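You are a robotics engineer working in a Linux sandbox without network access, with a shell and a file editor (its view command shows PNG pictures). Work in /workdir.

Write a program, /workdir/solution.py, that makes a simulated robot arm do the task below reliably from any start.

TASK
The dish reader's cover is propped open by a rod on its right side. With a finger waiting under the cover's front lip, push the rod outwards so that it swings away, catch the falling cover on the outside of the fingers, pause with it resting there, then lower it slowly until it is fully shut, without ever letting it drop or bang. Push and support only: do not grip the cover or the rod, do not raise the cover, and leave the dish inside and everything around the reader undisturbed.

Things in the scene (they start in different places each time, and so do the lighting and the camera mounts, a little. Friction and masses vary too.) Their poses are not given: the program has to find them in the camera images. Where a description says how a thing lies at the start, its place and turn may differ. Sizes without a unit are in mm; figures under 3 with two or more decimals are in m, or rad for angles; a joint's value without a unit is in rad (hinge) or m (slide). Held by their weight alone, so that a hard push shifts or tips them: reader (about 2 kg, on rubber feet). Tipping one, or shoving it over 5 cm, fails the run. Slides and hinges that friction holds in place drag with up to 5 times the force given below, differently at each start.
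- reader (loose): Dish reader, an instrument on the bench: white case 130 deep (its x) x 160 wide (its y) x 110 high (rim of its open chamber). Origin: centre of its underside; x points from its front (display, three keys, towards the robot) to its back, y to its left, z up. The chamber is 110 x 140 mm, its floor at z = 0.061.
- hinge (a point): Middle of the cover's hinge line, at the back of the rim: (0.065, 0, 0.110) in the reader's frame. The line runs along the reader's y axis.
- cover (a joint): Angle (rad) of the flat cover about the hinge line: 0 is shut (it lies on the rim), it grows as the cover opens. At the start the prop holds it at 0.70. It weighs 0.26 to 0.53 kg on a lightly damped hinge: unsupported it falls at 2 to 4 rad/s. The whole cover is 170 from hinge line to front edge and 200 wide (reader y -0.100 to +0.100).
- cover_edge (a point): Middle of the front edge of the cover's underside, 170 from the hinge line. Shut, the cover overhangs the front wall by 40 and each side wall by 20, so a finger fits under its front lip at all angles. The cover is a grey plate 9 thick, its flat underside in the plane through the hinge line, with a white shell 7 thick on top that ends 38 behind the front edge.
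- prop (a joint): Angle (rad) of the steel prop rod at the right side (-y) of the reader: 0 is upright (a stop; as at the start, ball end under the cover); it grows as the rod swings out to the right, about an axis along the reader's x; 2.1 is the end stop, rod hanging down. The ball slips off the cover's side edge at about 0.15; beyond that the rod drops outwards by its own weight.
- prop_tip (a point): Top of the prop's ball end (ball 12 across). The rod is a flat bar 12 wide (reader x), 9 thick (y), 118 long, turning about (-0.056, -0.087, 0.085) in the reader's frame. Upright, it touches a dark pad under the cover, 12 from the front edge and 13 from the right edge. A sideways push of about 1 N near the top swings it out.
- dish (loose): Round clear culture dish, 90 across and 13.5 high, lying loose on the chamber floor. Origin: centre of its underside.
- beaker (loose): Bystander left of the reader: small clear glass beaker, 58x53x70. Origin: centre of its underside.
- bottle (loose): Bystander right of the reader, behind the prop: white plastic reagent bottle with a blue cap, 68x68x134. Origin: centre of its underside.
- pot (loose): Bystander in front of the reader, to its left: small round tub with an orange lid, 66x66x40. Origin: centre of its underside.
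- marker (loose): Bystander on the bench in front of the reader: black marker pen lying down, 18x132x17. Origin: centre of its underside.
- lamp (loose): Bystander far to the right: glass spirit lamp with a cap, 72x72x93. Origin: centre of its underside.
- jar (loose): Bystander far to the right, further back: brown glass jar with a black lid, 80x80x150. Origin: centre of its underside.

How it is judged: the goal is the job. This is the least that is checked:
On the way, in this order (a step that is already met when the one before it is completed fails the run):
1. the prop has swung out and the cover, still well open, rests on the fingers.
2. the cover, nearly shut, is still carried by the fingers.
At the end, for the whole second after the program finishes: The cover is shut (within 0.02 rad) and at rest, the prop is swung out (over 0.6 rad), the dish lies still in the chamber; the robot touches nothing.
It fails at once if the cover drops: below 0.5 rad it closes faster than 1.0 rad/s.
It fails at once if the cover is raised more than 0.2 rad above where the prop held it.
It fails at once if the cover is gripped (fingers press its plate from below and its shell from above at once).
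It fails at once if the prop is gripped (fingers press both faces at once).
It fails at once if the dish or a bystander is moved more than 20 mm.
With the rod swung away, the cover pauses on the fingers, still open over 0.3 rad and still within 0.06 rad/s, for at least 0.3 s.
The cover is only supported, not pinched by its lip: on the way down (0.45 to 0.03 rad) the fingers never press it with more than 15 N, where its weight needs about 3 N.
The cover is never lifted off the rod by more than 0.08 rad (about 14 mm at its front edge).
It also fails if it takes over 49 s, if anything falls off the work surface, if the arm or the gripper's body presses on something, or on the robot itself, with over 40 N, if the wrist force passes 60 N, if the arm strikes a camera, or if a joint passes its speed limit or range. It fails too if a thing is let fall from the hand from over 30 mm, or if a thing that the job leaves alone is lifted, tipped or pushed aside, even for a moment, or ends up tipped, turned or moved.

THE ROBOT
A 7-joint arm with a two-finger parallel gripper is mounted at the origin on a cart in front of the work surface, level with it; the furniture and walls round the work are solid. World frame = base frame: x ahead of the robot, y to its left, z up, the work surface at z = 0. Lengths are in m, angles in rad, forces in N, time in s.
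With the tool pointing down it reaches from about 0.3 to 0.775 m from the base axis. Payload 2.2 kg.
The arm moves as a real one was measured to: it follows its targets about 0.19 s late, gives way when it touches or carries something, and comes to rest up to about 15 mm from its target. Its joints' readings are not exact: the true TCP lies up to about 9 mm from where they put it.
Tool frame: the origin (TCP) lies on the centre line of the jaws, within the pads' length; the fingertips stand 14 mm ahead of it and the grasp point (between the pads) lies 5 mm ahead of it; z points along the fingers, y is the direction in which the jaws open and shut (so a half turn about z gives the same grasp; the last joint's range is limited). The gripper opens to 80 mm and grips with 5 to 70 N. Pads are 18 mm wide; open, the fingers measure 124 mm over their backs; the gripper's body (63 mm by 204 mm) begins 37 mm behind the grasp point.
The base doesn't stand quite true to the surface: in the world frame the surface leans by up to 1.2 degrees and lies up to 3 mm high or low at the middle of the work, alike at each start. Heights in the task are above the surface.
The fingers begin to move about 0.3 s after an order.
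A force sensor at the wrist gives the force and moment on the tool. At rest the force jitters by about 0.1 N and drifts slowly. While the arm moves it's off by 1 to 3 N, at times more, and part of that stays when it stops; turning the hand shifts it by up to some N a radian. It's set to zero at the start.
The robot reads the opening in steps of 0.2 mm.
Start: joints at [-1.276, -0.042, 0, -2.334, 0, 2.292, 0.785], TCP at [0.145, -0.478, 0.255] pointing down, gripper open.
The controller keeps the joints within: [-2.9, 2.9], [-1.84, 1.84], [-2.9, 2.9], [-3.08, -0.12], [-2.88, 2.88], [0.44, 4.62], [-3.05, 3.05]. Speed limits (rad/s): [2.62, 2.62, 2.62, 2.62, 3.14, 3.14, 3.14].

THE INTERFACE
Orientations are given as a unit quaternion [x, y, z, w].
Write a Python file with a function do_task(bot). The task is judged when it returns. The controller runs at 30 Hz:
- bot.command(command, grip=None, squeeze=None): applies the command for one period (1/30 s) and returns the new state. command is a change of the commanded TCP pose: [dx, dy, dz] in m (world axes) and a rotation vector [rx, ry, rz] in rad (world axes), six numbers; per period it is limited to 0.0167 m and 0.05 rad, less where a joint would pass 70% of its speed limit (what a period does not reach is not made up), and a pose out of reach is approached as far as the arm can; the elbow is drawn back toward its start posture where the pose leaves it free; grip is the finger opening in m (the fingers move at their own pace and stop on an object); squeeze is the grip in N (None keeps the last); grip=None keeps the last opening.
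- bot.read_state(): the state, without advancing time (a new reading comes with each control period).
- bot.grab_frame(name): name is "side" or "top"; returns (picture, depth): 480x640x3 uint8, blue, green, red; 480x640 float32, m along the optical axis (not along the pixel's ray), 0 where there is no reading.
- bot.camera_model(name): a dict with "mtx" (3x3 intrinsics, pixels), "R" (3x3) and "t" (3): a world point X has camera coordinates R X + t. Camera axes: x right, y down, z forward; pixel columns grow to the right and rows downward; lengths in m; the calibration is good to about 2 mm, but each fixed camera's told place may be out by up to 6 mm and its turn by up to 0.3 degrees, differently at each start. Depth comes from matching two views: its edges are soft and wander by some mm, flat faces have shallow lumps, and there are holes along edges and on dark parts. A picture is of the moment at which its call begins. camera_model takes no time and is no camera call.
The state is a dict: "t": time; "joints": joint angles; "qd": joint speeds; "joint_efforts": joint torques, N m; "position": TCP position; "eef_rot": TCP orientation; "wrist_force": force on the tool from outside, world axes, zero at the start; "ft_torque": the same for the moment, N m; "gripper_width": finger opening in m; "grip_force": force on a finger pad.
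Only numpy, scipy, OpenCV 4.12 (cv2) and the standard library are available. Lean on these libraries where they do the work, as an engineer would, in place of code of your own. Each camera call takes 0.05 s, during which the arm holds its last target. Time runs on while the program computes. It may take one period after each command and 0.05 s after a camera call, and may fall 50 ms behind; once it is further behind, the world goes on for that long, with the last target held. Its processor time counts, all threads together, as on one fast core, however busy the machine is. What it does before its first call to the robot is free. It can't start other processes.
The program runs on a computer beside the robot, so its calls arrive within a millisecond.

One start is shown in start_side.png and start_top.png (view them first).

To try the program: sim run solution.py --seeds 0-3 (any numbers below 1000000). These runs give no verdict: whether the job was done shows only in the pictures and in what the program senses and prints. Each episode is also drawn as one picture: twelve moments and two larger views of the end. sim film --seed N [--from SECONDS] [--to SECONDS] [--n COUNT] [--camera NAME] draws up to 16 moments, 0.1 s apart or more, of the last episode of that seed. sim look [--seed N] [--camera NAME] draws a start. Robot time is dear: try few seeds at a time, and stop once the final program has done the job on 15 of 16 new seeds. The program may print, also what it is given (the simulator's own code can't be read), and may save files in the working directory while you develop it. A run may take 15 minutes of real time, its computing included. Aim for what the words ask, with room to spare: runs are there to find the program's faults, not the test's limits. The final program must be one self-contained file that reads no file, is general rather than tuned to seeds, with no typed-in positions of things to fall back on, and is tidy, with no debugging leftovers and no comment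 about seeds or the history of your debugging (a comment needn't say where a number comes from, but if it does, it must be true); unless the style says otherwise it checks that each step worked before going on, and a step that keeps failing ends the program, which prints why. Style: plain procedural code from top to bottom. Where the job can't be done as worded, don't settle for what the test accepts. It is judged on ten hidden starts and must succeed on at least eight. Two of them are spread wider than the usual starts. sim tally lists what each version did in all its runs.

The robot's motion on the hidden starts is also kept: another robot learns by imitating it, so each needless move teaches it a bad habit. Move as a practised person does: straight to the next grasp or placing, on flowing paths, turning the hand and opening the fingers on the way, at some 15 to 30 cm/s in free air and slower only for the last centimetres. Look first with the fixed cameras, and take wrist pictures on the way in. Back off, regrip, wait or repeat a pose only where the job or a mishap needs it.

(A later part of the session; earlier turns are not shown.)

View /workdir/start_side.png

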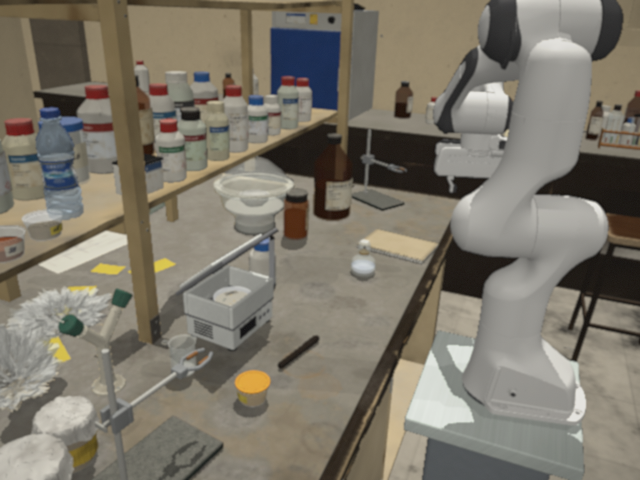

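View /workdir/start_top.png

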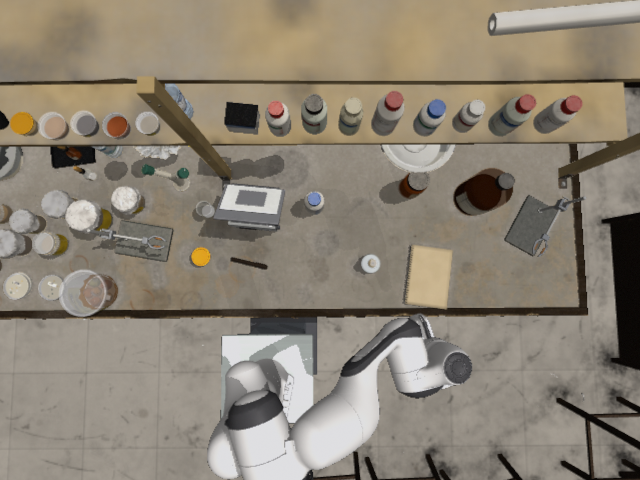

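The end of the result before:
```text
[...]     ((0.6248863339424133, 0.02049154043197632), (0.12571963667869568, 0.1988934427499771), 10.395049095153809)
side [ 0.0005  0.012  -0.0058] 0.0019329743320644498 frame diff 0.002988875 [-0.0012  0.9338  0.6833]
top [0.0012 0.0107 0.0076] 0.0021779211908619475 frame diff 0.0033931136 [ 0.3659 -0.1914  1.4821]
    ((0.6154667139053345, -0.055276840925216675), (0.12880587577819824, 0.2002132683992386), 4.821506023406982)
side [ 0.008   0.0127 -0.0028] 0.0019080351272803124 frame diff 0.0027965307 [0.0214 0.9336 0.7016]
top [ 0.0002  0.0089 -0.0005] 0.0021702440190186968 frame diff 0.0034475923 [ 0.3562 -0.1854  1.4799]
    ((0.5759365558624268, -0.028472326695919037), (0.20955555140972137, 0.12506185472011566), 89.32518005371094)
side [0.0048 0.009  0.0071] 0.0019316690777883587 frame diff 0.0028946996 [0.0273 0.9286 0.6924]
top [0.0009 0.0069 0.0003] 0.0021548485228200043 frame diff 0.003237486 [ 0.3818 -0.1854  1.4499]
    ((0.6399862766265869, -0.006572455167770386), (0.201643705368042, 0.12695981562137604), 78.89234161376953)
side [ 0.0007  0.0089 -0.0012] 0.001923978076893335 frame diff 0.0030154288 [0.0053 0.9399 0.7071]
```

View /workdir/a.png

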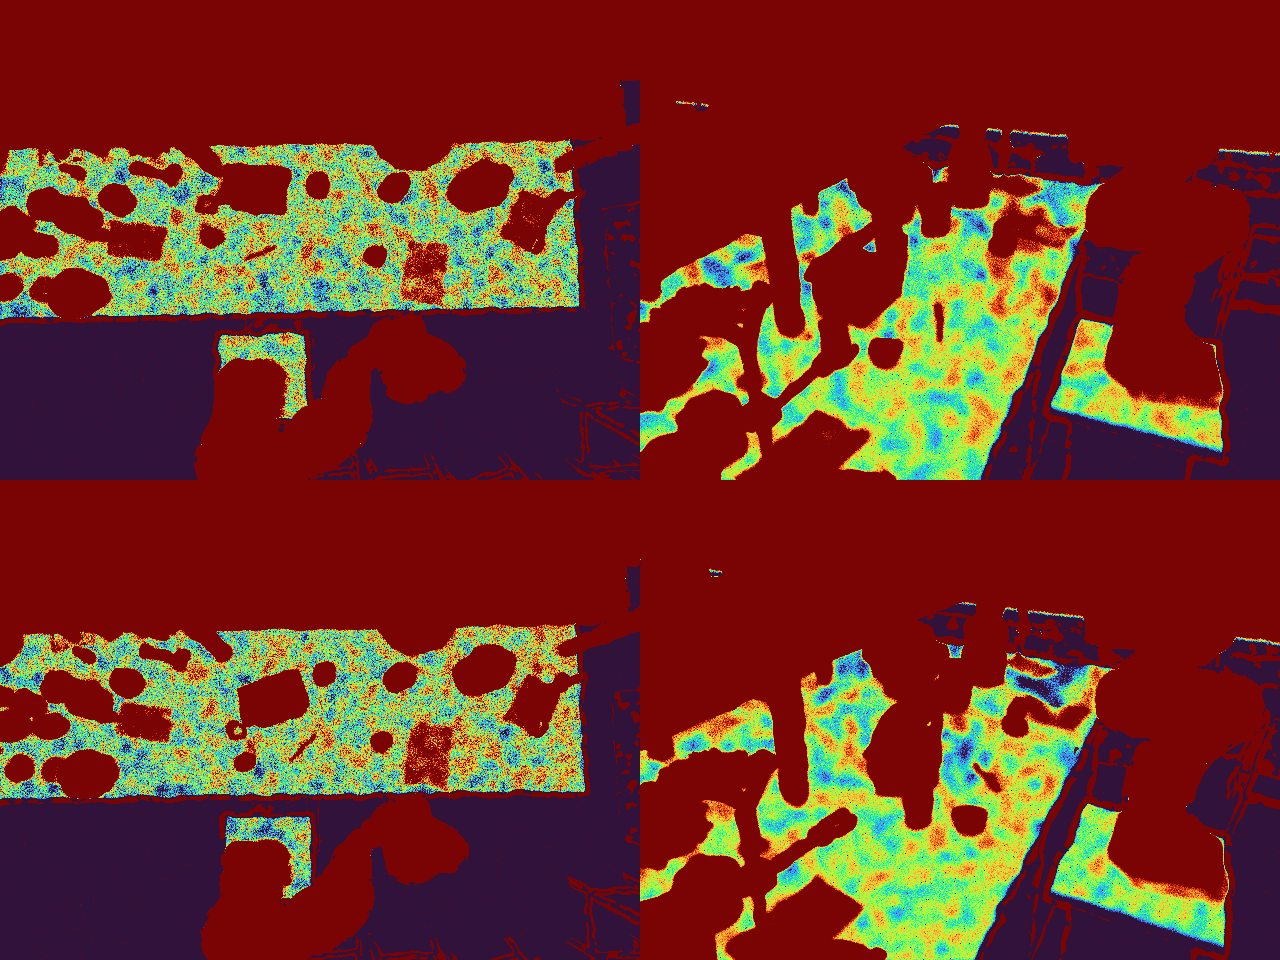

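```bash
cd /workdir; cat > p1.py <<'E'
import numpy as np, pickle, time, cv2
from scipy.spatial.transform import Rotation as Rot, Slerp
from scipy.interpolate import CubicSpline
np.set_printoptions(precision=4,suppress=True,linewidth=150)
def cloud(de,m):
    v,u=np.indices(de.shape); K=m["mtx"]
    c=np.dstack([(u-K[0,2])/K[0,0]*de,(v-K[1,2])/K[1,1]*de,de])
    return (c-m["t"])@m["R"]
def do_task(bot):
    D={"log":[],"shots":[]}
    for n in("top","side"): D[n+"_m"]=bot.camera_model(n)
    def shot(): D["shots"].append(dict(s=bot.read_state(),top=bot.grab_frame("top"),side=bot.grab_frame("side")))
    shot()
    de=D["shots"][0]["top"][1];P=cloud(de,D["top_m"]);h=P[...,2]
    k=((de>0)&(h>.13)&(h<.25)&(P[...,0]>.3)&(P[...,0]<.8)&(abs(P[...,1])<.35)).astype(np.uint8)
    N,l,s,_=cv2.connectedComponentsWithStats(k);i=1+s[1:,4].argmax();q=P[l==i]
    c,wh,a=cv2.minAreaRect(q[:,:2].astype(np.float32));yaw=np.radians((a+45)%90-45)
    Rr=Rot.from_euler("z",yaw);o=np.array([c[0],c[1],.003])
    ph=.62
    Rh=Rr*Rot.from_euler("y",-(np.pi/2-ph))*Rot.from_euler("x",np.pi)
    ax=Rh.apply([0,0,1])
    goal=o+Rr.apply([-.065,-.055,.205])-ax*.05
    s=bot.read_state();C=dict(p=s["position"].copy(),R=Rot.from_quat(s["eef_rot"]))
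    def step(p,R,g=0.):
        s=bot.command(np.r_[p-C["p"],(R*C["R"].inv()).as_rotvec()],grip=g);C["p"]=p;C["R"]=R
        D["log"].append(dict(s,cp=p,cq=R.as_quat()));return s
    p0=C["p"];sl=Slerp([0,1],Rot.concatenate([C["R"],Rh]))
    p1=p0+[.15,.1,.05];p2=goal-ax*.13
    for i in range(1,106):
        t=i/105;u=t*t*(3-2*t)
        step((1-u)**3*p0+3*u*(1-u)**2*p1+3*u*u*(1-u)*p2+u**3*goal,sl(u))
    def hold(n,g=0.):
        for _ in range(n): s=step(C["p"],C["R"],g)
        print(s["t"],s["position"]-C["p"],(Rot.from_quat(s["eef_rot"])*C["R"].inv()).as_rotvec(),s["joints"],s["wrist_force"],s["gripper_width"])
    def line(d,n,g=0.):
        a=C["p"]
        for i in range(1,n+1):
            t=i/n;step(a+d*t*t*(3-2*t),C["R"],g)
    hold(30);shot()
    line(ax*.02,20);hold(20);shot()
    line(np.array([0,0,.01]),40);hold(20);shot()
    hold(40,.07);shot()
    line(Rr.apply([-.04,0,-.12]),90,.07);hold(20,.07);shot()
    D["o"]=o;D["yaw"]=yaw;print(o,yaw)
    pickle.dump(D,open("/workdir/data/p_%d.pkl"%(o[0]*1e4),"wb"))
E
sim run p1.py --seeds 0-1; ls pics data
```

```text
seed 0: ran (14.73 s)
  peaks (forces smoothed over 0.04 s; joint_speed as a share of its limit): {'wrist_N': 0.87, 'joint_speed': 0.7}
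  printed:
    4.6 [-0.0298 -0.0328  0.0159] [ 0.0559  0.0748 -0.1035] [ 1.3303 -0.5096 -1.4709 -2.7658  0.3373  3.5942  0.0228] [-0.7927 -0.3661 -0.816 ] 0.000492
    6.0333 [-0.0343 -0.0328  0.0125] [ 0.0543  0.0858 -0.1021] [ 1.4767 -0.4953 -1.6217 -2.7318  0.2761  3.6146  0.076 ] [-0.7636 -0.3642 -0.7911] 0.000492
    8.1333 [-0.031  -0.0338  0.0131] [ 0.0497  0.0676 -0.1131] [ 1.451  -0.4672 -1.595  -2.7288  0.2501  3.6146  0.1217] [-0.5185 -0.3342 -1.0295] 0.000492
    9.5667 [-0.0304 -0.0336  0.0144] [ 0.0498  0.065  -0.1135] [ 1.4491 -0.4616 -1.595  -2.7288  0.2374  3.6146  0.1361] [-0.8134 -0.5064 -0.6292] 0.07011
    13.3333 [-0.0334 -0.0321  0.0166] [ 0.0559  0.086  -0.1064] [ 1.7165 -0.8654 -1.9994 -2.7677  0.1974  3.9338 -0.1863] [-1.0184 -0.616  -0.644 ] 0.07011
    [0.6247 0.0218 0.003 ] 0.16995901260624913
seed 1: ran (14.73 s)
  peaks (forces smoothed over 0.04 s; joint_speed as a share of its limit): {'wrist_N': 0.56, 'joint_speed': 0.29}
  printed:
    4.6 [-0.0047 -0.0023 -0.0047] [-0.0077  0.0297 -0.0008] [-0.1007  0.1304  0.081  -2.7475  0.1371  3.8025  0.7139] [-0.4533  1.1014  0.0601] 0.000492
    6.0333 [-0.0049 -0.0021 -0.0042] [-0.007   0.0299 -0.0008] [-0.0666  0.1974  0.04   -2.6921  0.1231  3.8134  0.7244] [-0.7387  0.7997  0.5132] 0.000492
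    8.1333 [-0.0016 -0.0024 -0.0093] [-0.0097  0.0188 -0.0019] [-0.0361  0.1935  0.0089 -2.6851  0.1208  3.8134  0.7297] [-0.3488  1.0127  0.3334] 0.000492
    9.5667 [-0.0016 -0.0024 -0.0092] [-0.0099  0.0186 -0.002 ] [-0.0268  0.1935 -0.001  -2.6851  0.1186  3.8134  0.7326] [-0.3168  0.8085  0.459 ] 0.07011
    13.3333 [-0.0039 -0.0023 -0.0026] [-0.0087  0.0304 -0.0043] [-0.0151  0.5573 -0.0149 -2.6887  0.0824  4.1664  0.791 ] [-0.3894  1.0005  0.4946] 0.07011
    [0.6331 0.0092 0.003 ] -0.10903500819196967
seed 0 drawn, picture: /workdir/pics/film_8_0.png
seed 1 drawn, picture: /workdir/pics/film_8_1.png
2 run
data:
g_1799220714481748673.pkl
g_1799220714556399157.pkl
g_1799220714634274662.pkl
g_1799220714771718831.pkl
g_1799220723001832207.pkl
g_1799220723194229675.pkl
p_6247.pkl
p_6331.pkl

pics:
film_8_0.png
film_8_1.png
```

View /workdir/pics/film_8_0.png

```bash
cd /workdir; cat > an2.py <<'E'
import numpy as np,pickle,glob,cv2,sys
np.set_printoptions(precision=3,suppress=True,linewidth=170)
rows=[]
for f in sorted(glob.glob("data/p_*")):
    D=pickle.load(open(f,"rb"))
    for s in D["log"][:130:5]+D["log"][130::10]: print("%.2f"%s["t"],s["joints"],(s["position"]-s["cp"])*1000,s["wrist_force"],s["gripper_width"])
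    row=[]
    for k in (2,4):
      for n,h in (("side",60),("top",48)):
        S=D["shots"][k];m=D[n+"_m"]; p=m["mtx"]@(m["R"]@S["s"]["position"]+m["t"]); u,v=(p[:2]/p[2]).astype(int)
        im,de=S[n]
        row.append(cv2.resize(im[v-h:v+h,u-h:u+h],(480,480),interpolation=cv2.INTER_CUBIC))
        x=de[v-h:v+h,u-h:u+h]; c=cv2.applyColorMap(np.clip((x-p[2]+.15)/.3*255,0,255).astype(np.uint8),cv2.COLORMAP_TURBO); c[x==0]=0
        row.append(cv2.resize(c,(480,480),interpolation=cv2.INTER_NEAREST))
    rows+= [np.hstack(row[:4]),np.hstack(row[4:])]
cv2.imwrite("a.png",np.vstack(rows[1:]))
E
python3 an2.py
```

View /workdir/a.png

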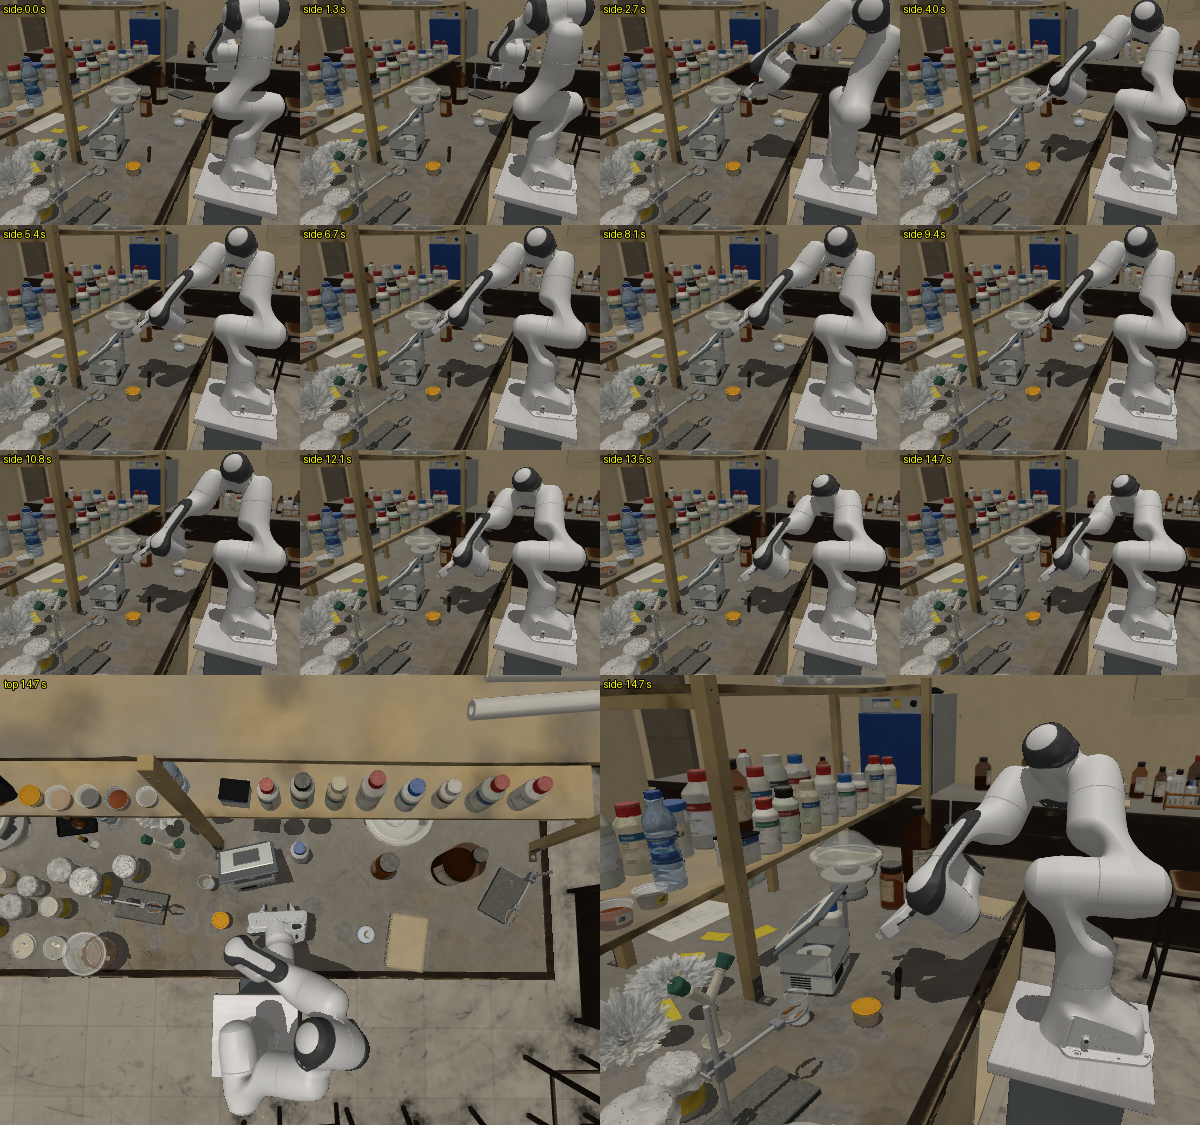

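```text
0.13 [-1.276 -0.04   0.    -2.337 -0.     2.292  0.785] [-0.121 -0.082 -0.039] [-0.146 -0.091  0.11 ] 0.080442
0.30 [-1.276 -0.04   0.    -2.337  0.     2.292  0.785] [-4.234 -2.881 -1.403] [-0.113  0.002 -0.035] 0.080442
0.47 [-1.274 -0.04   0.001 -2.337  0.     2.292  0.785] [-12.004  -9.104  -4.615] [-0.752 -0.166 -0.104] 0.07699800000000001
0.63 [-1.263 -0.044  0.008 -2.342  0.007  2.297  0.774] [-17.476 -16.653  -9.071] [-0.795  0.263 -0.626] 0.061500000000000006
0.80 [-1.244 -0.066  0.019 -2.366  0.037  2.317  0.744] [-20.084 -24.038 -11.657] [-0.893 -0.097 -0.659] 0.044772000000000006
0.97 [-1.215 -0.106  0.032 -2.405  0.08   2.346  0.701] [-22.189 -30.785 -12.096] [-1.438 -0.981 -0.96 ] 0.028290000000000003
1.13 [-1.173 -0.159  0.044 -2.457  0.135  2.382  0.65 ] [-23.724 -37.043 -11.616] [ 0.017  0.407 -0.337] 0.011562000000000001
1.30 [-1.117 -0.219  0.055 -2.519  0.2    2.425  0.594] [-24.467 -42.509 -10.791] [-1.781 -0.483 -0.391] 0.000492
1.47 [-1.042 -0.284  0.065 -2.586  0.273  2.476  0.538] [-24.559 -46.625  -9.536] [-0.42  -0.291 -0.458] 0.000492
1.63 [-0.949 -0.348  0.074 -2.654  0.351  2.537  0.483] [-24.3   -48.839  -7.762] [-0.352 -0.233  1.062] 0.000492
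1.80 [-0.837 -0.404  0.081 -2.719  0.433  2.611  0.431] [-24.029 -48.824  -5.542] [-1.422  0.451 -0.552] 0.000492
1.97 [-0.706 -0.441  0.083 -2.774  0.52   2.702  0.376] [-24.02  -46.591  -2.969] [ 0.459 -1.051 -0.51 ] 0.000492
2.13 [-0.56  -0.451  0.083 -2.814  0.621  2.813  0.308] [-23.911 -41.726  -0.057] [-0.97  -0.045  0.12 ] 0.000492
2.30 [-0.381 -0.443  0.055 -2.838  0.748  2.937  0.207] [-25.338 -33.602   5.809] [-0.751  1.429  0.472] 0.000492
2.47 [-0.125 -0.41  -0.065 -2.835  0.925  3.072  0.031] [-29.843 -27.377  10.122] [-0.701  0.89  -0.375] 0.000492
2.63 [ 0.177 -0.376 -0.276 -2.804  1.108  3.183 -0.178] [-38.113 -29.251  11.799] [-0.901  0.263 -0.886] 0.000492
2.80 [ 0.477 -0.369 -0.534 -2.763  1.188  3.282 -0.316] [-44.573 -39.551  17.801] [ 0.149 -0.358 -0.953] 0.000492
2.97 [ 0.777 -0.395 -0.811 -2.746  1.102  3.395 -0.323] [-46.1   -47.365  24.017] [-1.289  0.092 -0.152] 0.000492
3.13 [ 1.016 -0.438 -1.057 -2.752  0.873  3.484 -0.225] [-41.006 -45.781  26.857] [-0.727 -0.367 -0.458] 0.000492
3.30 [ 1.167 -0.472 -1.23  -2.761  0.688  3.539 -0.151] [-39.174 -40.988  23.483] [-0.711 -0.598 -1.147] 0.000492
3.47 [ 1.262 -0.497 -1.348 -2.762  0.563  3.573 -0.113] [-37.263 -37.703  19.526] [-0.992 -0.147 -0.707] 0.000492
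3.63 [ 1.314 -0.514 -1.418 -2.762  0.485  3.591 -0.091] [-34.793 -35.539  15.124] [-1.19  -0.709 -1.743] 0.000492
3.80 [ 1.33  -0.518 -1.446 -2.762  0.443  3.594 -0.071] [-33.066 -34.764  13.402] [-0.808 -0.563 -0.784] 0.000492
3.97 [ 1.33  -0.518 -1.453 -2.762  0.416  3.594 -0.049] [-31.794 -34.553  14.439] [-1.121 -0.466 -0.903] 0.000492
4.13 [ 1.33  -0.518 -1.458 -2.762  0.393  3.594 -0.029] [-30.727 -34.151  15.434] [-0.731 -1.082 -0.63 ] 0.000492
4.30 [ 1.33  -0.518 -1.463 -2.763  0.371  3.594 -0.01 ] [-30.191 -33.591  15.853] [-0.672 -0.471 -0.748] 0.000492
4.47 [ 1.33  -0.515 -1.468 -2.765  0.352  3.594  0.008] [-29.984 -33.121  15.901] [-0.954 -0.372 -1.198] 0.000492
4.90 [ 1.33  -0.499 -1.476 -2.767  0.316  3.594  0.046] [-33.177 -33.388  18.312] [-0.833 -0.299 -0.738] 0.000492
5.23 [ 1.392 -0.495 -1.547 -2.759  0.286  3.602  0.066] [-41.78  -35.076  16.396] [-0.816 -0.959 -0.707] 0.000492
5.57 [ 1.474 -0.495 -1.616 -2.733  0.283  3.614  0.072] [-34.884 -31.974  12.58 ] [-0.905 -0.601 -0.669] 0.000492
5.90 [ 1.477 -0.495 -1.621 -2.732  0.278  3.615  0.075] [-34.362 -32.798  12.437] [-0.848 -0.459 -0.71 ] 0.000492
6.33 [ 1.477 -0.495 -1.622 -2.732  0.274  3.615  0.078] [-34.241 -32.736  11.943] [-0.81  -0.386 -0.844] 0.000492
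6.67 [ 1.477 -0.493 -1.622 -2.731  0.271  3.615  0.083] [-33.814 -32.732   9.645] [-0.749 -0.405 -0.788] 0.000492
7.00 [ 1.476 -0.486 -1.62  -2.729  0.267  3.615  0.092] [-32.694 -33.091   7.838] [-1.017 -0.156 -0.829] 0.000492
7.33 [ 1.461 -0.476 -1.603 -2.729  0.264  3.615  0.104] [-31.777 -33.357  10.156] [-0.76  -0.621 -0.998] 0.000492
7.67 [ 1.452 -0.471 -1.595 -2.729  0.258  3.615  0.113] [-31.311 -34.033  12.384] [-0.651 -0.23  -1.148] 0.000492
8.00 [ 1.451 -0.468 -1.595 -2.729  0.252  3.615  0.119] [-31.057 -33.861  12.943] [-0.713 -0.249 -0.804] 0.000492
8.43 [ 1.451 -0.466 -1.595 -2.729  0.247  3.615  0.125] [-30.852 -33.777  13.42 ] [-0.905 -0.504 -0.678] 0.000492
8.77 [ 1.45  -0.464 -1.595 -2.729  0.244  3.615  0.129] [-30.701 -33.696  13.765] [-0.634 -0.389 -0.865] 0.019434
9.10 [ 1.45  -0.463 -1.595 -2.729  0.241  3.615  0.132] [-30.572 -33.628  14.061] [-0.927 -0.344 -0.786] 0.052890000000000006
9.43 [ 1.449 -0.462 -1.595 -2.729  0.238  3.615  0.135] [-30.472 -33.578  14.295] [-0.833 -0.561 -0.656] 0.06986400000000001
9.87 [ 1.449 -0.461 -1.595 -2.729  0.236  3.615  0.137] [-29.884 -33.43   16.017] [-0.935 -0.623 -0.904] 0.07011
10.20 [ 1.449 -0.461 -1.6   -2.732  0.233  3.615  0.137] [-28.64  -33.685  22.379] [-0.989 -0.1   -0.78 ] 0.07011
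10.53 [ 1.484 -0.461 -1.651 -2.74   0.223  3.622  0.137] [-28.673 -35.935  24.169] [-0.559 -0.699 -0.361] 0.07011
10.87 [ 1.55  -0.486 -1.725 -2.752  0.22   3.669  0.125] [-28.274 -34.986  27.564] [-1.32  -0.755 -0.612] 0.07011
11.20 [ 1.611 -0.545 -1.803 -2.762  0.22   3.727  0.074] [-28.445 -35.531  29.092] [-1.402  0.127 -1.054] 0.07011
11.53 [ 1.66  -0.62  -1.874 -2.768  0.217  3.786  0.013] [-28.671 -35.634  29.23 ] [-0.966 -0.702 -0.643] 0.07011
11.87 [ 1.694 -0.697 -1.931 -2.769  0.21   3.84  -0.047] [-29.061 -35.71   27.97 ] [-1.546 -0.687 -0.692] 0.07011
12.20 [ 1.711 -0.768 -1.972 -2.769  0.201  3.884 -0.101] [-30.323 -35.447  25.182] [-0.698 -0.723 -0.206] 0.07011
12.53 [ 1.716 -0.823 -1.995 -2.769  0.197  3.914 -0.145] [-32.346 -34.874  21.159] [-0.819  0.325 -0.472] 0.07011
12.87 [ 1.716 -0.853 -1.999 -2.769  0.197  3.928 -0.172] [-33.665 -33.137  17.546] [-0.816 -0.481 -0.591] 0.07011
13.20 [ 1.716 -0.862 -1.999 -2.768  0.197  3.933 -0.183] [-33.594 -32.279  16.78 ] [-0.721 -0.448 -0.369] 0.07011
0.13 [-1.276 -0.04   0.    -2.337 -0.     2.292  0.785] [-0.12  -0.081 -0.04 ] [-0.065  0.071 -0.069] 0.080442
0.30 [-1.276 -0.04   0.    -2.337 -0.     2.292  0.785] [-4.231 -2.894 -1.403] [-0.15  -0.063  0.013] 0.080442
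0.47 [-1.274 -0.04   0.002 -2.337 -0.     2.292  0.785] [-11.997  -9.208  -4.639] [-0.44   0.249  0.403] 0.07699800000000001
0.63 [-1.263 -0.044  0.009 -2.344  0.003  2.299  0.784] [-17.468 -17.254  -9.094] [-0.66  -0.08  -0.807] 0.061500000000000006
0.80 [-1.244 -0.068  0.022 -2.369  0.026  2.323  0.768] [-19.834 -25.216 -11.746] [-0.379 -0.788 -0.076] 0.044772000000000006
0.97 [-1.215 -0.111  0.036 -2.413  0.061  2.356  0.744] [-21.646 -32.742 -12.231] [ 0.49  -0.007 -0.232] 0.028290000000000003
1.13 [-1.175 -0.169  0.053 -2.472  0.106  2.398  0.715] [-22.859 -39.907 -11.78 ] [-1.174  0.063 -0.329] 0.011562000000000001
1.30 [-1.119 -0.236  0.07  -2.541  0.158  2.448  0.687] [-23.176 -46.179 -10.968] [-0.618 -0.148  1.624] 0.000492
1.47 [-1.047 -0.311  0.09  -2.618  0.216  2.506  0.664] [-22.802 -50.813  -9.697] [ 0.519  0.939 -0.868] 0.000492
1.63 [-0.956 -0.385  0.112 -2.696  0.275  2.574  0.651] [-22.157 -53.107  -7.89 ] [-0.856  1.167 -0.758] 0.000492
1.80 [-0.851 -0.452  0.141 -2.771  0.333  2.655  0.649] [-21.7   -52.662  -5.651] [-0.943  1.378  1.734] 0.000492
1.97 [-0.738 -0.498  0.177 -2.835  0.391  2.752  0.649] [-22.037 -49.832  -3.16 ] [-0.186  1.994  0.882] 0.000492
2.13 [-0.624 -0.513  0.219 -2.882  0.447  2.866  0.649] [-23.218 -45.408  -0.377] [-1.098  2.338 -0.339] 0.000492
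2.30 [-0.515 -0.502  0.257 -2.912  0.494  2.993  0.649] [-26.105 -39.235   4.849] [1.076 1.388 0.702] 0.000492
2.47 [-0.408 -0.451  0.276 -2.922  0.52   3.133  0.649] [-28.044 -32.221   9.898] [0.333 0.487 0.761] 0.000492
2.63 [-0.304 -0.366  0.271 -2.92   0.523  3.285  0.649] [-30.274 -23.237  10.819] [0.012 1.404 0.948] 0.000492
2.80 [-0.202 -0.266  0.227 -2.902  0.486  3.423  0.657] [-30.449 -14.776  11.044] [-0.622  0.905  1.48 ] 0.000492
2.97 [-0.151 -0.164  0.187 -2.874  0.393  3.537  0.687] [-27.402  -9.008  10.658] [-1.054  1.206  0.498] 0.000492
3.13 [-0.138 -0.071  0.166 -2.841  0.308  3.631  0.705] [-23.512  -5.286   8.731] [-0.982  1.117  0.943] 0.000492
3.30 [-0.136  0.008  0.15  -2.809  0.24   3.705  0.71 ] [-19.067  -2.889   5.868] [-0.527  1.21  -0.049] 0.000492
3.47 [-0.136  0.07   0.135 -2.78   0.188  3.758  0.711] [-14.119  -1.793   2.168] [-0.235  1.05   0.384] 0.000492
3.63 [-0.136  0.11   0.122 -2.76   0.154  3.79   0.711] [-8.746 -2.101 -2.218] [ 0.003  0.895 -0.443] 0.000492
3.80 [-0.133  0.128  0.113 -2.75   0.143  3.801  0.711] [-5.655 -2.807 -4.857] [-0.073  1.105 -0.007] 0.000492
3.97 [-0.125  0.13   0.106 -2.748  0.141  3.802  0.711] [-4.852 -2.482 -4.824] [-0.374  1.121  0.153] 0.000492
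4.13 [-0.118  0.13   0.099 -2.747  0.14   3.803  0.711] [-4.709 -2.161 -4.71 ] [-0.466  1.127  0.098] 0.000492
4.30 [-0.111  0.13   0.092 -2.747  0.139  3.803  0.712] [-4.695 -2.191 -4.718] [-0.699  1.184  0.29 ] 0.000492
4.47 [-0.105  0.13   0.086 -2.747  0.138  3.803  0.713] [-4.682 -2.252 -4.721] [-0.613  1.222  0.078] 0.000492
4.90 [-0.093  0.13   0.073 -2.747  0.136  3.803  0.716] [-8.076 -1.83  -2.165] [-0.742  1.101  0.389] 0.000492
5.23 [-0.086  0.154  0.063 -2.726  0.131  3.804  0.718] [-12.885  -1.281   2.267] [-0.301  1.79   0.296] 0.000492
5.57 [-0.078  0.193  0.052 -2.695  0.126  3.812  0.721] [-5.829 -2.232 -3.627] [0.293 1.226 0.576] 0.000492
5.90 [-0.07   0.197  0.043 -2.692  0.124  3.813  0.723] [-4.914 -2.146 -4.209] [-0.617  0.978  0.496] 0.000492
6.33 [-0.062  0.197  0.035 -2.692  0.122  3.813  0.726] [-4.884 -2.128 -4.797] [-0.834  1.193  0.329] 0.000492
6.67 [-0.056  0.197  0.029 -2.691  0.121  3.813  0.727] [-4.377 -2.209 -7.215] [-0.579  0.919  0.721] 0.000492
7.00 [-0.05   0.197  0.023 -2.688  0.121  3.813  0.728] [-3.165 -2.271 -9.69 ] [-0.27   1.066  0.374] 0.000492
7.33 [-0.045  0.197  0.018 -2.685  0.121  3.813  0.728] [ -2.002  -2.356 -10.853] [-0.635  0.895  0.354] 0.000492
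7.67 [-0.041  0.194  0.014 -2.685  0.121  3.813  0.729] [-1.624 -2.386 -9.348] [-0.42   0.74   0.274] 0.000492
8.00 [-0.037  0.193  0.01  -2.685  0.121  3.813  0.729] [-1.608 -2.421 -9.262] [-0.335  1.023  0.535] 0.000492
8.43 [-0.034  0.193  0.007 -2.685  0.12   3.813  0.73 ] [-1.597 -2.42  -9.245] [-0.294  1.106  0.377] 0.000492
8.77 [-0.032  0.193  0.004 -2.685  0.12   3.813  0.731] [-1.589 -2.44  -9.235] [-0.228  0.794  0.507] 0.019434
9.10 [-0.029  0.193  0.002 -2.685  0.119  3.813  0.732] [-1.578 -2.434 -9.22 ] [-0.494  1.008  0.403] 0.052890000000000006
9.43 [-0.027  0.193 -0.    -2.685  0.119  3.813  0.732] [-1.57  -2.44  -9.208] [-0.268  1.007  0.395] 0.06986400000000001
9.87 [-0.026  0.193 -0.002 -2.685  0.118  3.813  0.733] [-1.054 -2.483 -7.667] [-0.396  0.827  0.404] 0.07011
10.20 [-0.025  0.193 -0.003 -2.685  0.116  3.813  0.735] [ 1.741 -2.678  0.789] [-0.108  0.844  0.808] 0.07011
10.53 [-0.025  0.21  -0.004 -2.693  0.111  3.831  0.741] [ 2.49  -2.733  7.162] [-0.303  0.789  0.16 ] 0.07011
10.87 [-0.025  0.258 -0.005 -2.7    0.104  3.885  0.75 ] [ 2.592 -2.705  8.644] [-0.983  1.118  0.568] 0.07011
11.20 [-0.025  0.318 -0.005 -2.703  0.098  3.948  0.759] [ 2.818 -2.713  9.572] [-0.527  1.026  0.795] 0.07011
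11.53 [-0.025  0.383 -0.005 -2.704  0.092  4.013  0.768] [ 2.288 -2.746  9.267] [-0.299  0.255  0.372] 0.07011
11.87 [-0.024  0.446 -0.006 -2.704  0.088  4.073  0.775] [ 0.09  -2.682  7.702] [-0.753  0.965  0.767] 0.07011
12.20 [-0.023  0.499 -0.008 -2.703  0.085  4.122  0.782] [-2.81  -2.426  5.132] [-0.419  1.385  0.58 ] 0.07011
12.53 [-0.021  0.539 -0.009 -2.695  0.084  4.154  0.786] [-3.71  -2.327  1.25 ] [-0.517  0.91   0.642] 0.07011
12.87 [-0.018  0.557 -0.012 -2.69   0.083  4.166  0.789] [-4.229 -2.271 -2.635] [-0.337  0.999  0.225] 0.07011
13.20 [-0.016  0.557 -0.014 -2.689  0.083  4.166  0.79 ] [-3.887 -2.284 -2.569] [-0.446  0.755  0.516] 0.07011
```

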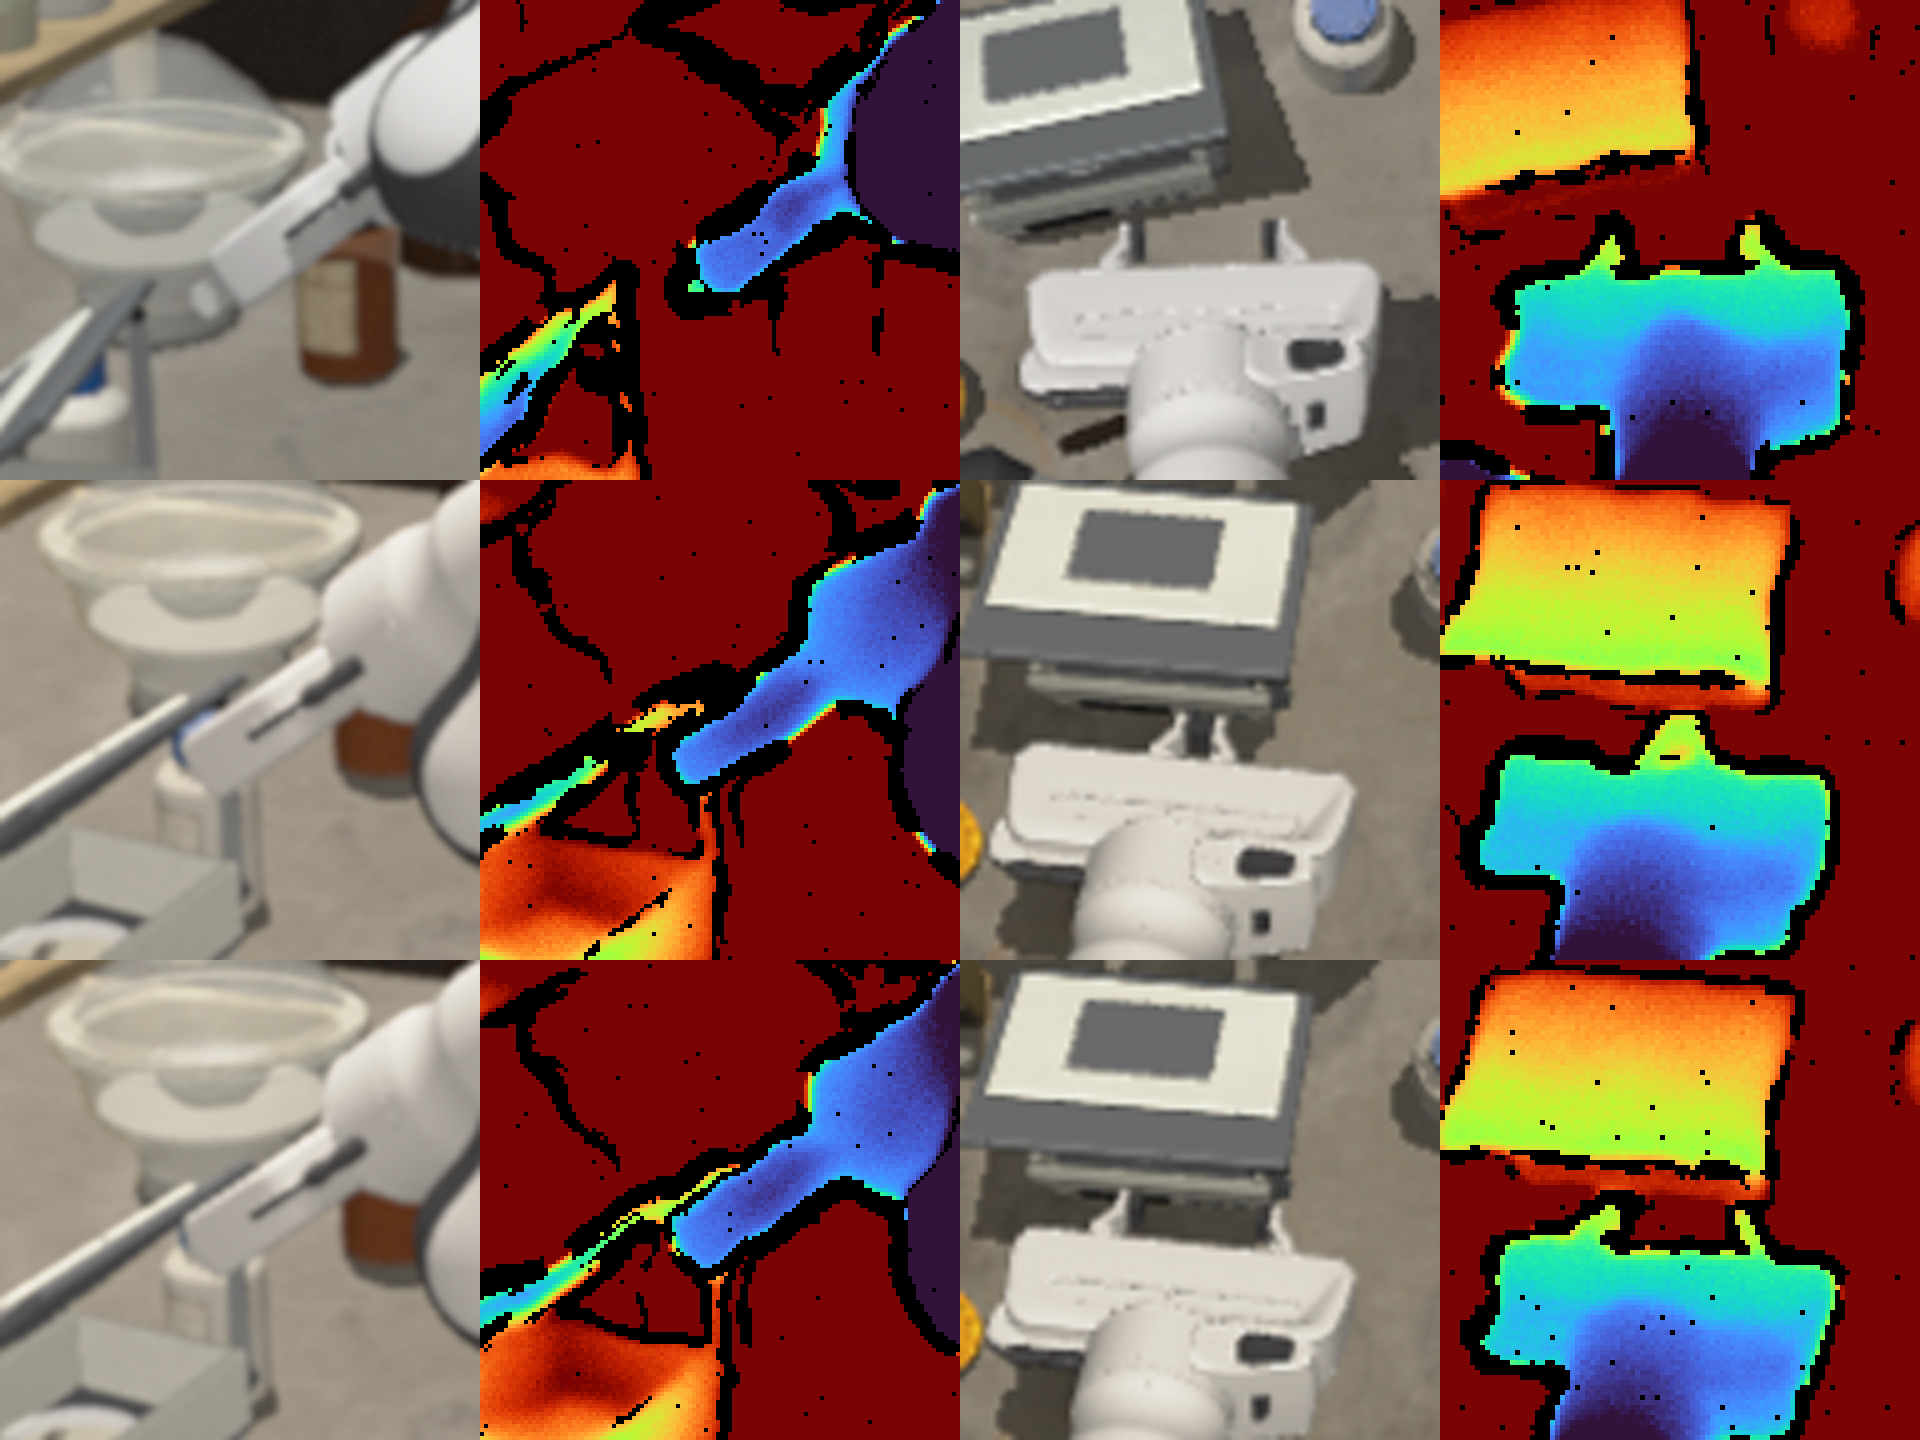

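```bash
cd /workdir; cat > kin.py <<'E'
import numpy as np
from scipy.spatial.transform import Rotation as Rot
DH=[(0,.333,0),(0,0,-1),(0,.316,1),(.0825,0,1),(-.0825,.384,-1),(0,0,1),(.088,0,1)]
Q0=np.array([-1.276,-.042,0,-2.334,0,2.292,.785])
def fk(q,L=.2104,full=False):
    T=np.eye(4);Z=[];O=[]
    for (a,d,k),t in zip(DH,q):
        ca,sa=(1,0) if k==0 else (0,k);c,s=np.cos(t),np.sin(t)
        T=T@np.array([[c,-s,0,a],[s*ca,c*ca,-sa,-d*sa],[s*sa,c*sa,ca,d*ca],[0,0,0,1]]);Z.append(T[:3,2]);O.append(T[:3,3])
    p=T[:3,3]+L*T[:3,2];r=.5**.5;R=T[:3,:3]@np.array([[r,r,0],[-r,r,0],[0,0,1]])
    Z=np.array(Z);O=np.array(O);J=np.vstack([np.cross(Z,p-O).T,Z.T])
    return (p,R,J,O) if full else (p,R,J)
def ikstep(q,p,R,lam,k,W,it=1):
    for _ in range(it):
        p0,R0,J=fk(q);e=np.r_[p-p0,Rot.from_matrix(R@R0.T).as_rotvec()]
        Ji=J.T@np.linalg.inv(J@J.T+lam**2*np.eye(6));N=np.eye(7)-np.linalg.pinv(J)@J
        q=q+Ji@e+N@(k*W*(Q0-q))/it
    return q
E
cat > an3.py <<'E'
from kin import *
import pickle,glob
np.set_printoptions(precision=3,suppress=True,linewidth=170)
for f in sorted(glob.glob("data/p_*")):
    D=pickle.load(open(f,"rb"));L=D["log"]
    for s in L[::150]:
        p,R,J=fk(s["joints"]);print(R.T@(s["position"]-p)*1000,Rot.from_matrix(R.T@Rot.from_quat(s["eef_rot"]).as_matrix()).as_rotvec())
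D=pickle.load(open("data/p_6331.pkl","rb"));L=D["log"]
for W in (np.ones(7),np.array([0,0,1,0,0,0,0]),np.array([0,1,1,1,1,1,0]),np.array([0,1,1,1,1,1,1])):
  for k in (.01,.02,.03,.05,.1):
    q=Q0.copy();Q=[]
    for s in L: q=ikstep(q,s["cp"],Rot.from_quat(s["cq"]).as_matrix(),.01,k,W,2);Q.append(q)
    Q=np.array(Q);M=np.array([s["joints"] for s in L])
    print(W,k,np.sqrt(((Q[:-6]-M[6:])**2).mean(0)))
E
python3 an3.py
```

```text
[ 0.  -0.  -4.8] [0. 0. 0.]
[-0.  -0.  -4.8] [ 0. -0.  0.]
[-0.  -0.  -4.8] [ 0. -0.  0.]
[ 0.  -0.  -4.8] [0. 0. 0.]
[-0.  -0.  -4.8] [ 0. -0.  0.]
[-0.  -0.  -4.8] [ 0. -0.  0.]
[1. 1. 1. 1. 1. 1. 1.] 0.01 [0.323 0.029 0.346 0.013 0.075 0.032 0.125]
[1. 1. 1. 1. 1. 1. 1.] 0.02 [0.365 0.03  0.391 0.012 0.085 0.033 0.135]
[1. 1. 1. 1. 1. 1. 1.] 0.03 [0.378 0.03  0.405 0.012 0.088 0.033 0.137]
[1. 1. 1. 1. 1. 1. 1.] 0.05 [0.388 0.029 0.414 0.013 0.093 0.033 0.139]
[1. 1. 1. 1. 1. 1. 1.] 0.1 [0.395 0.029 0.419 0.013 0.103 0.033 0.144]
[0 0 1 0 0 0 0] 0.01 [0.029 0.026 0.029 0.014 0.022 0.022 0.019]
[0 0 1 0 0 0 0] 0.02 [0.019 0.026 0.018 0.014 0.016 0.022 0.017]
[0 0 1 0 0 0 0] 0.03 [0.014 0.026 0.013 0.014 0.012 0.022 0.017]
[0 0 1 0 0 0 0] 0.05 [0.016 0.026 0.016 0.014 0.014 0.022 0.02 ]
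[0 0 1 0 0 0 0] 0.1 [0.03  0.026 0.031 0.015 0.031 0.022 0.032]
[0 1 1 1 1 1 0] 0.01 [0.027 0.026 0.03  0.014 0.01  0.022 0.012]
[0 1 1 1 1 1 0] 0.02 [0.035 0.026 0.036 0.014 0.019 0.022 0.022]
[0 1 1 1 1 1 0] 0.03 [0.048 0.026 0.048 0.015 0.033 0.022 0.034]
[0 1 1 1 1 1 0] 0.05 [0.065 0.025 0.065 0.015 0.057 0.022 0.052]
[0 1 1 1 1 1 0] 0.1 [0.082 0.025 0.081 0.016 0.09  0.022 0.077]
[0 1 1 1 1 1 1] 0.01 [0.032 0.026 0.035 0.014 0.009 0.022 0.012]
[0 1 1 1 1 1 1] 0.02 [0.042 0.026 0.044 0.014 0.024 0.022 0.026]
[0 1 1 1 1 1 1] 0.03 [0.054 0.025 0.054 0.015 0.039 0.022 0.038]
[0 1 1 1 1 1 1] 0.05 [0.066 0.025 0.067 0.015 0.061 0.022 0.055]
[0 1 1 1 1 1 1] 0.1 [0.076 0.025 0.078 0.016 0.086 0.022 0.073]
```

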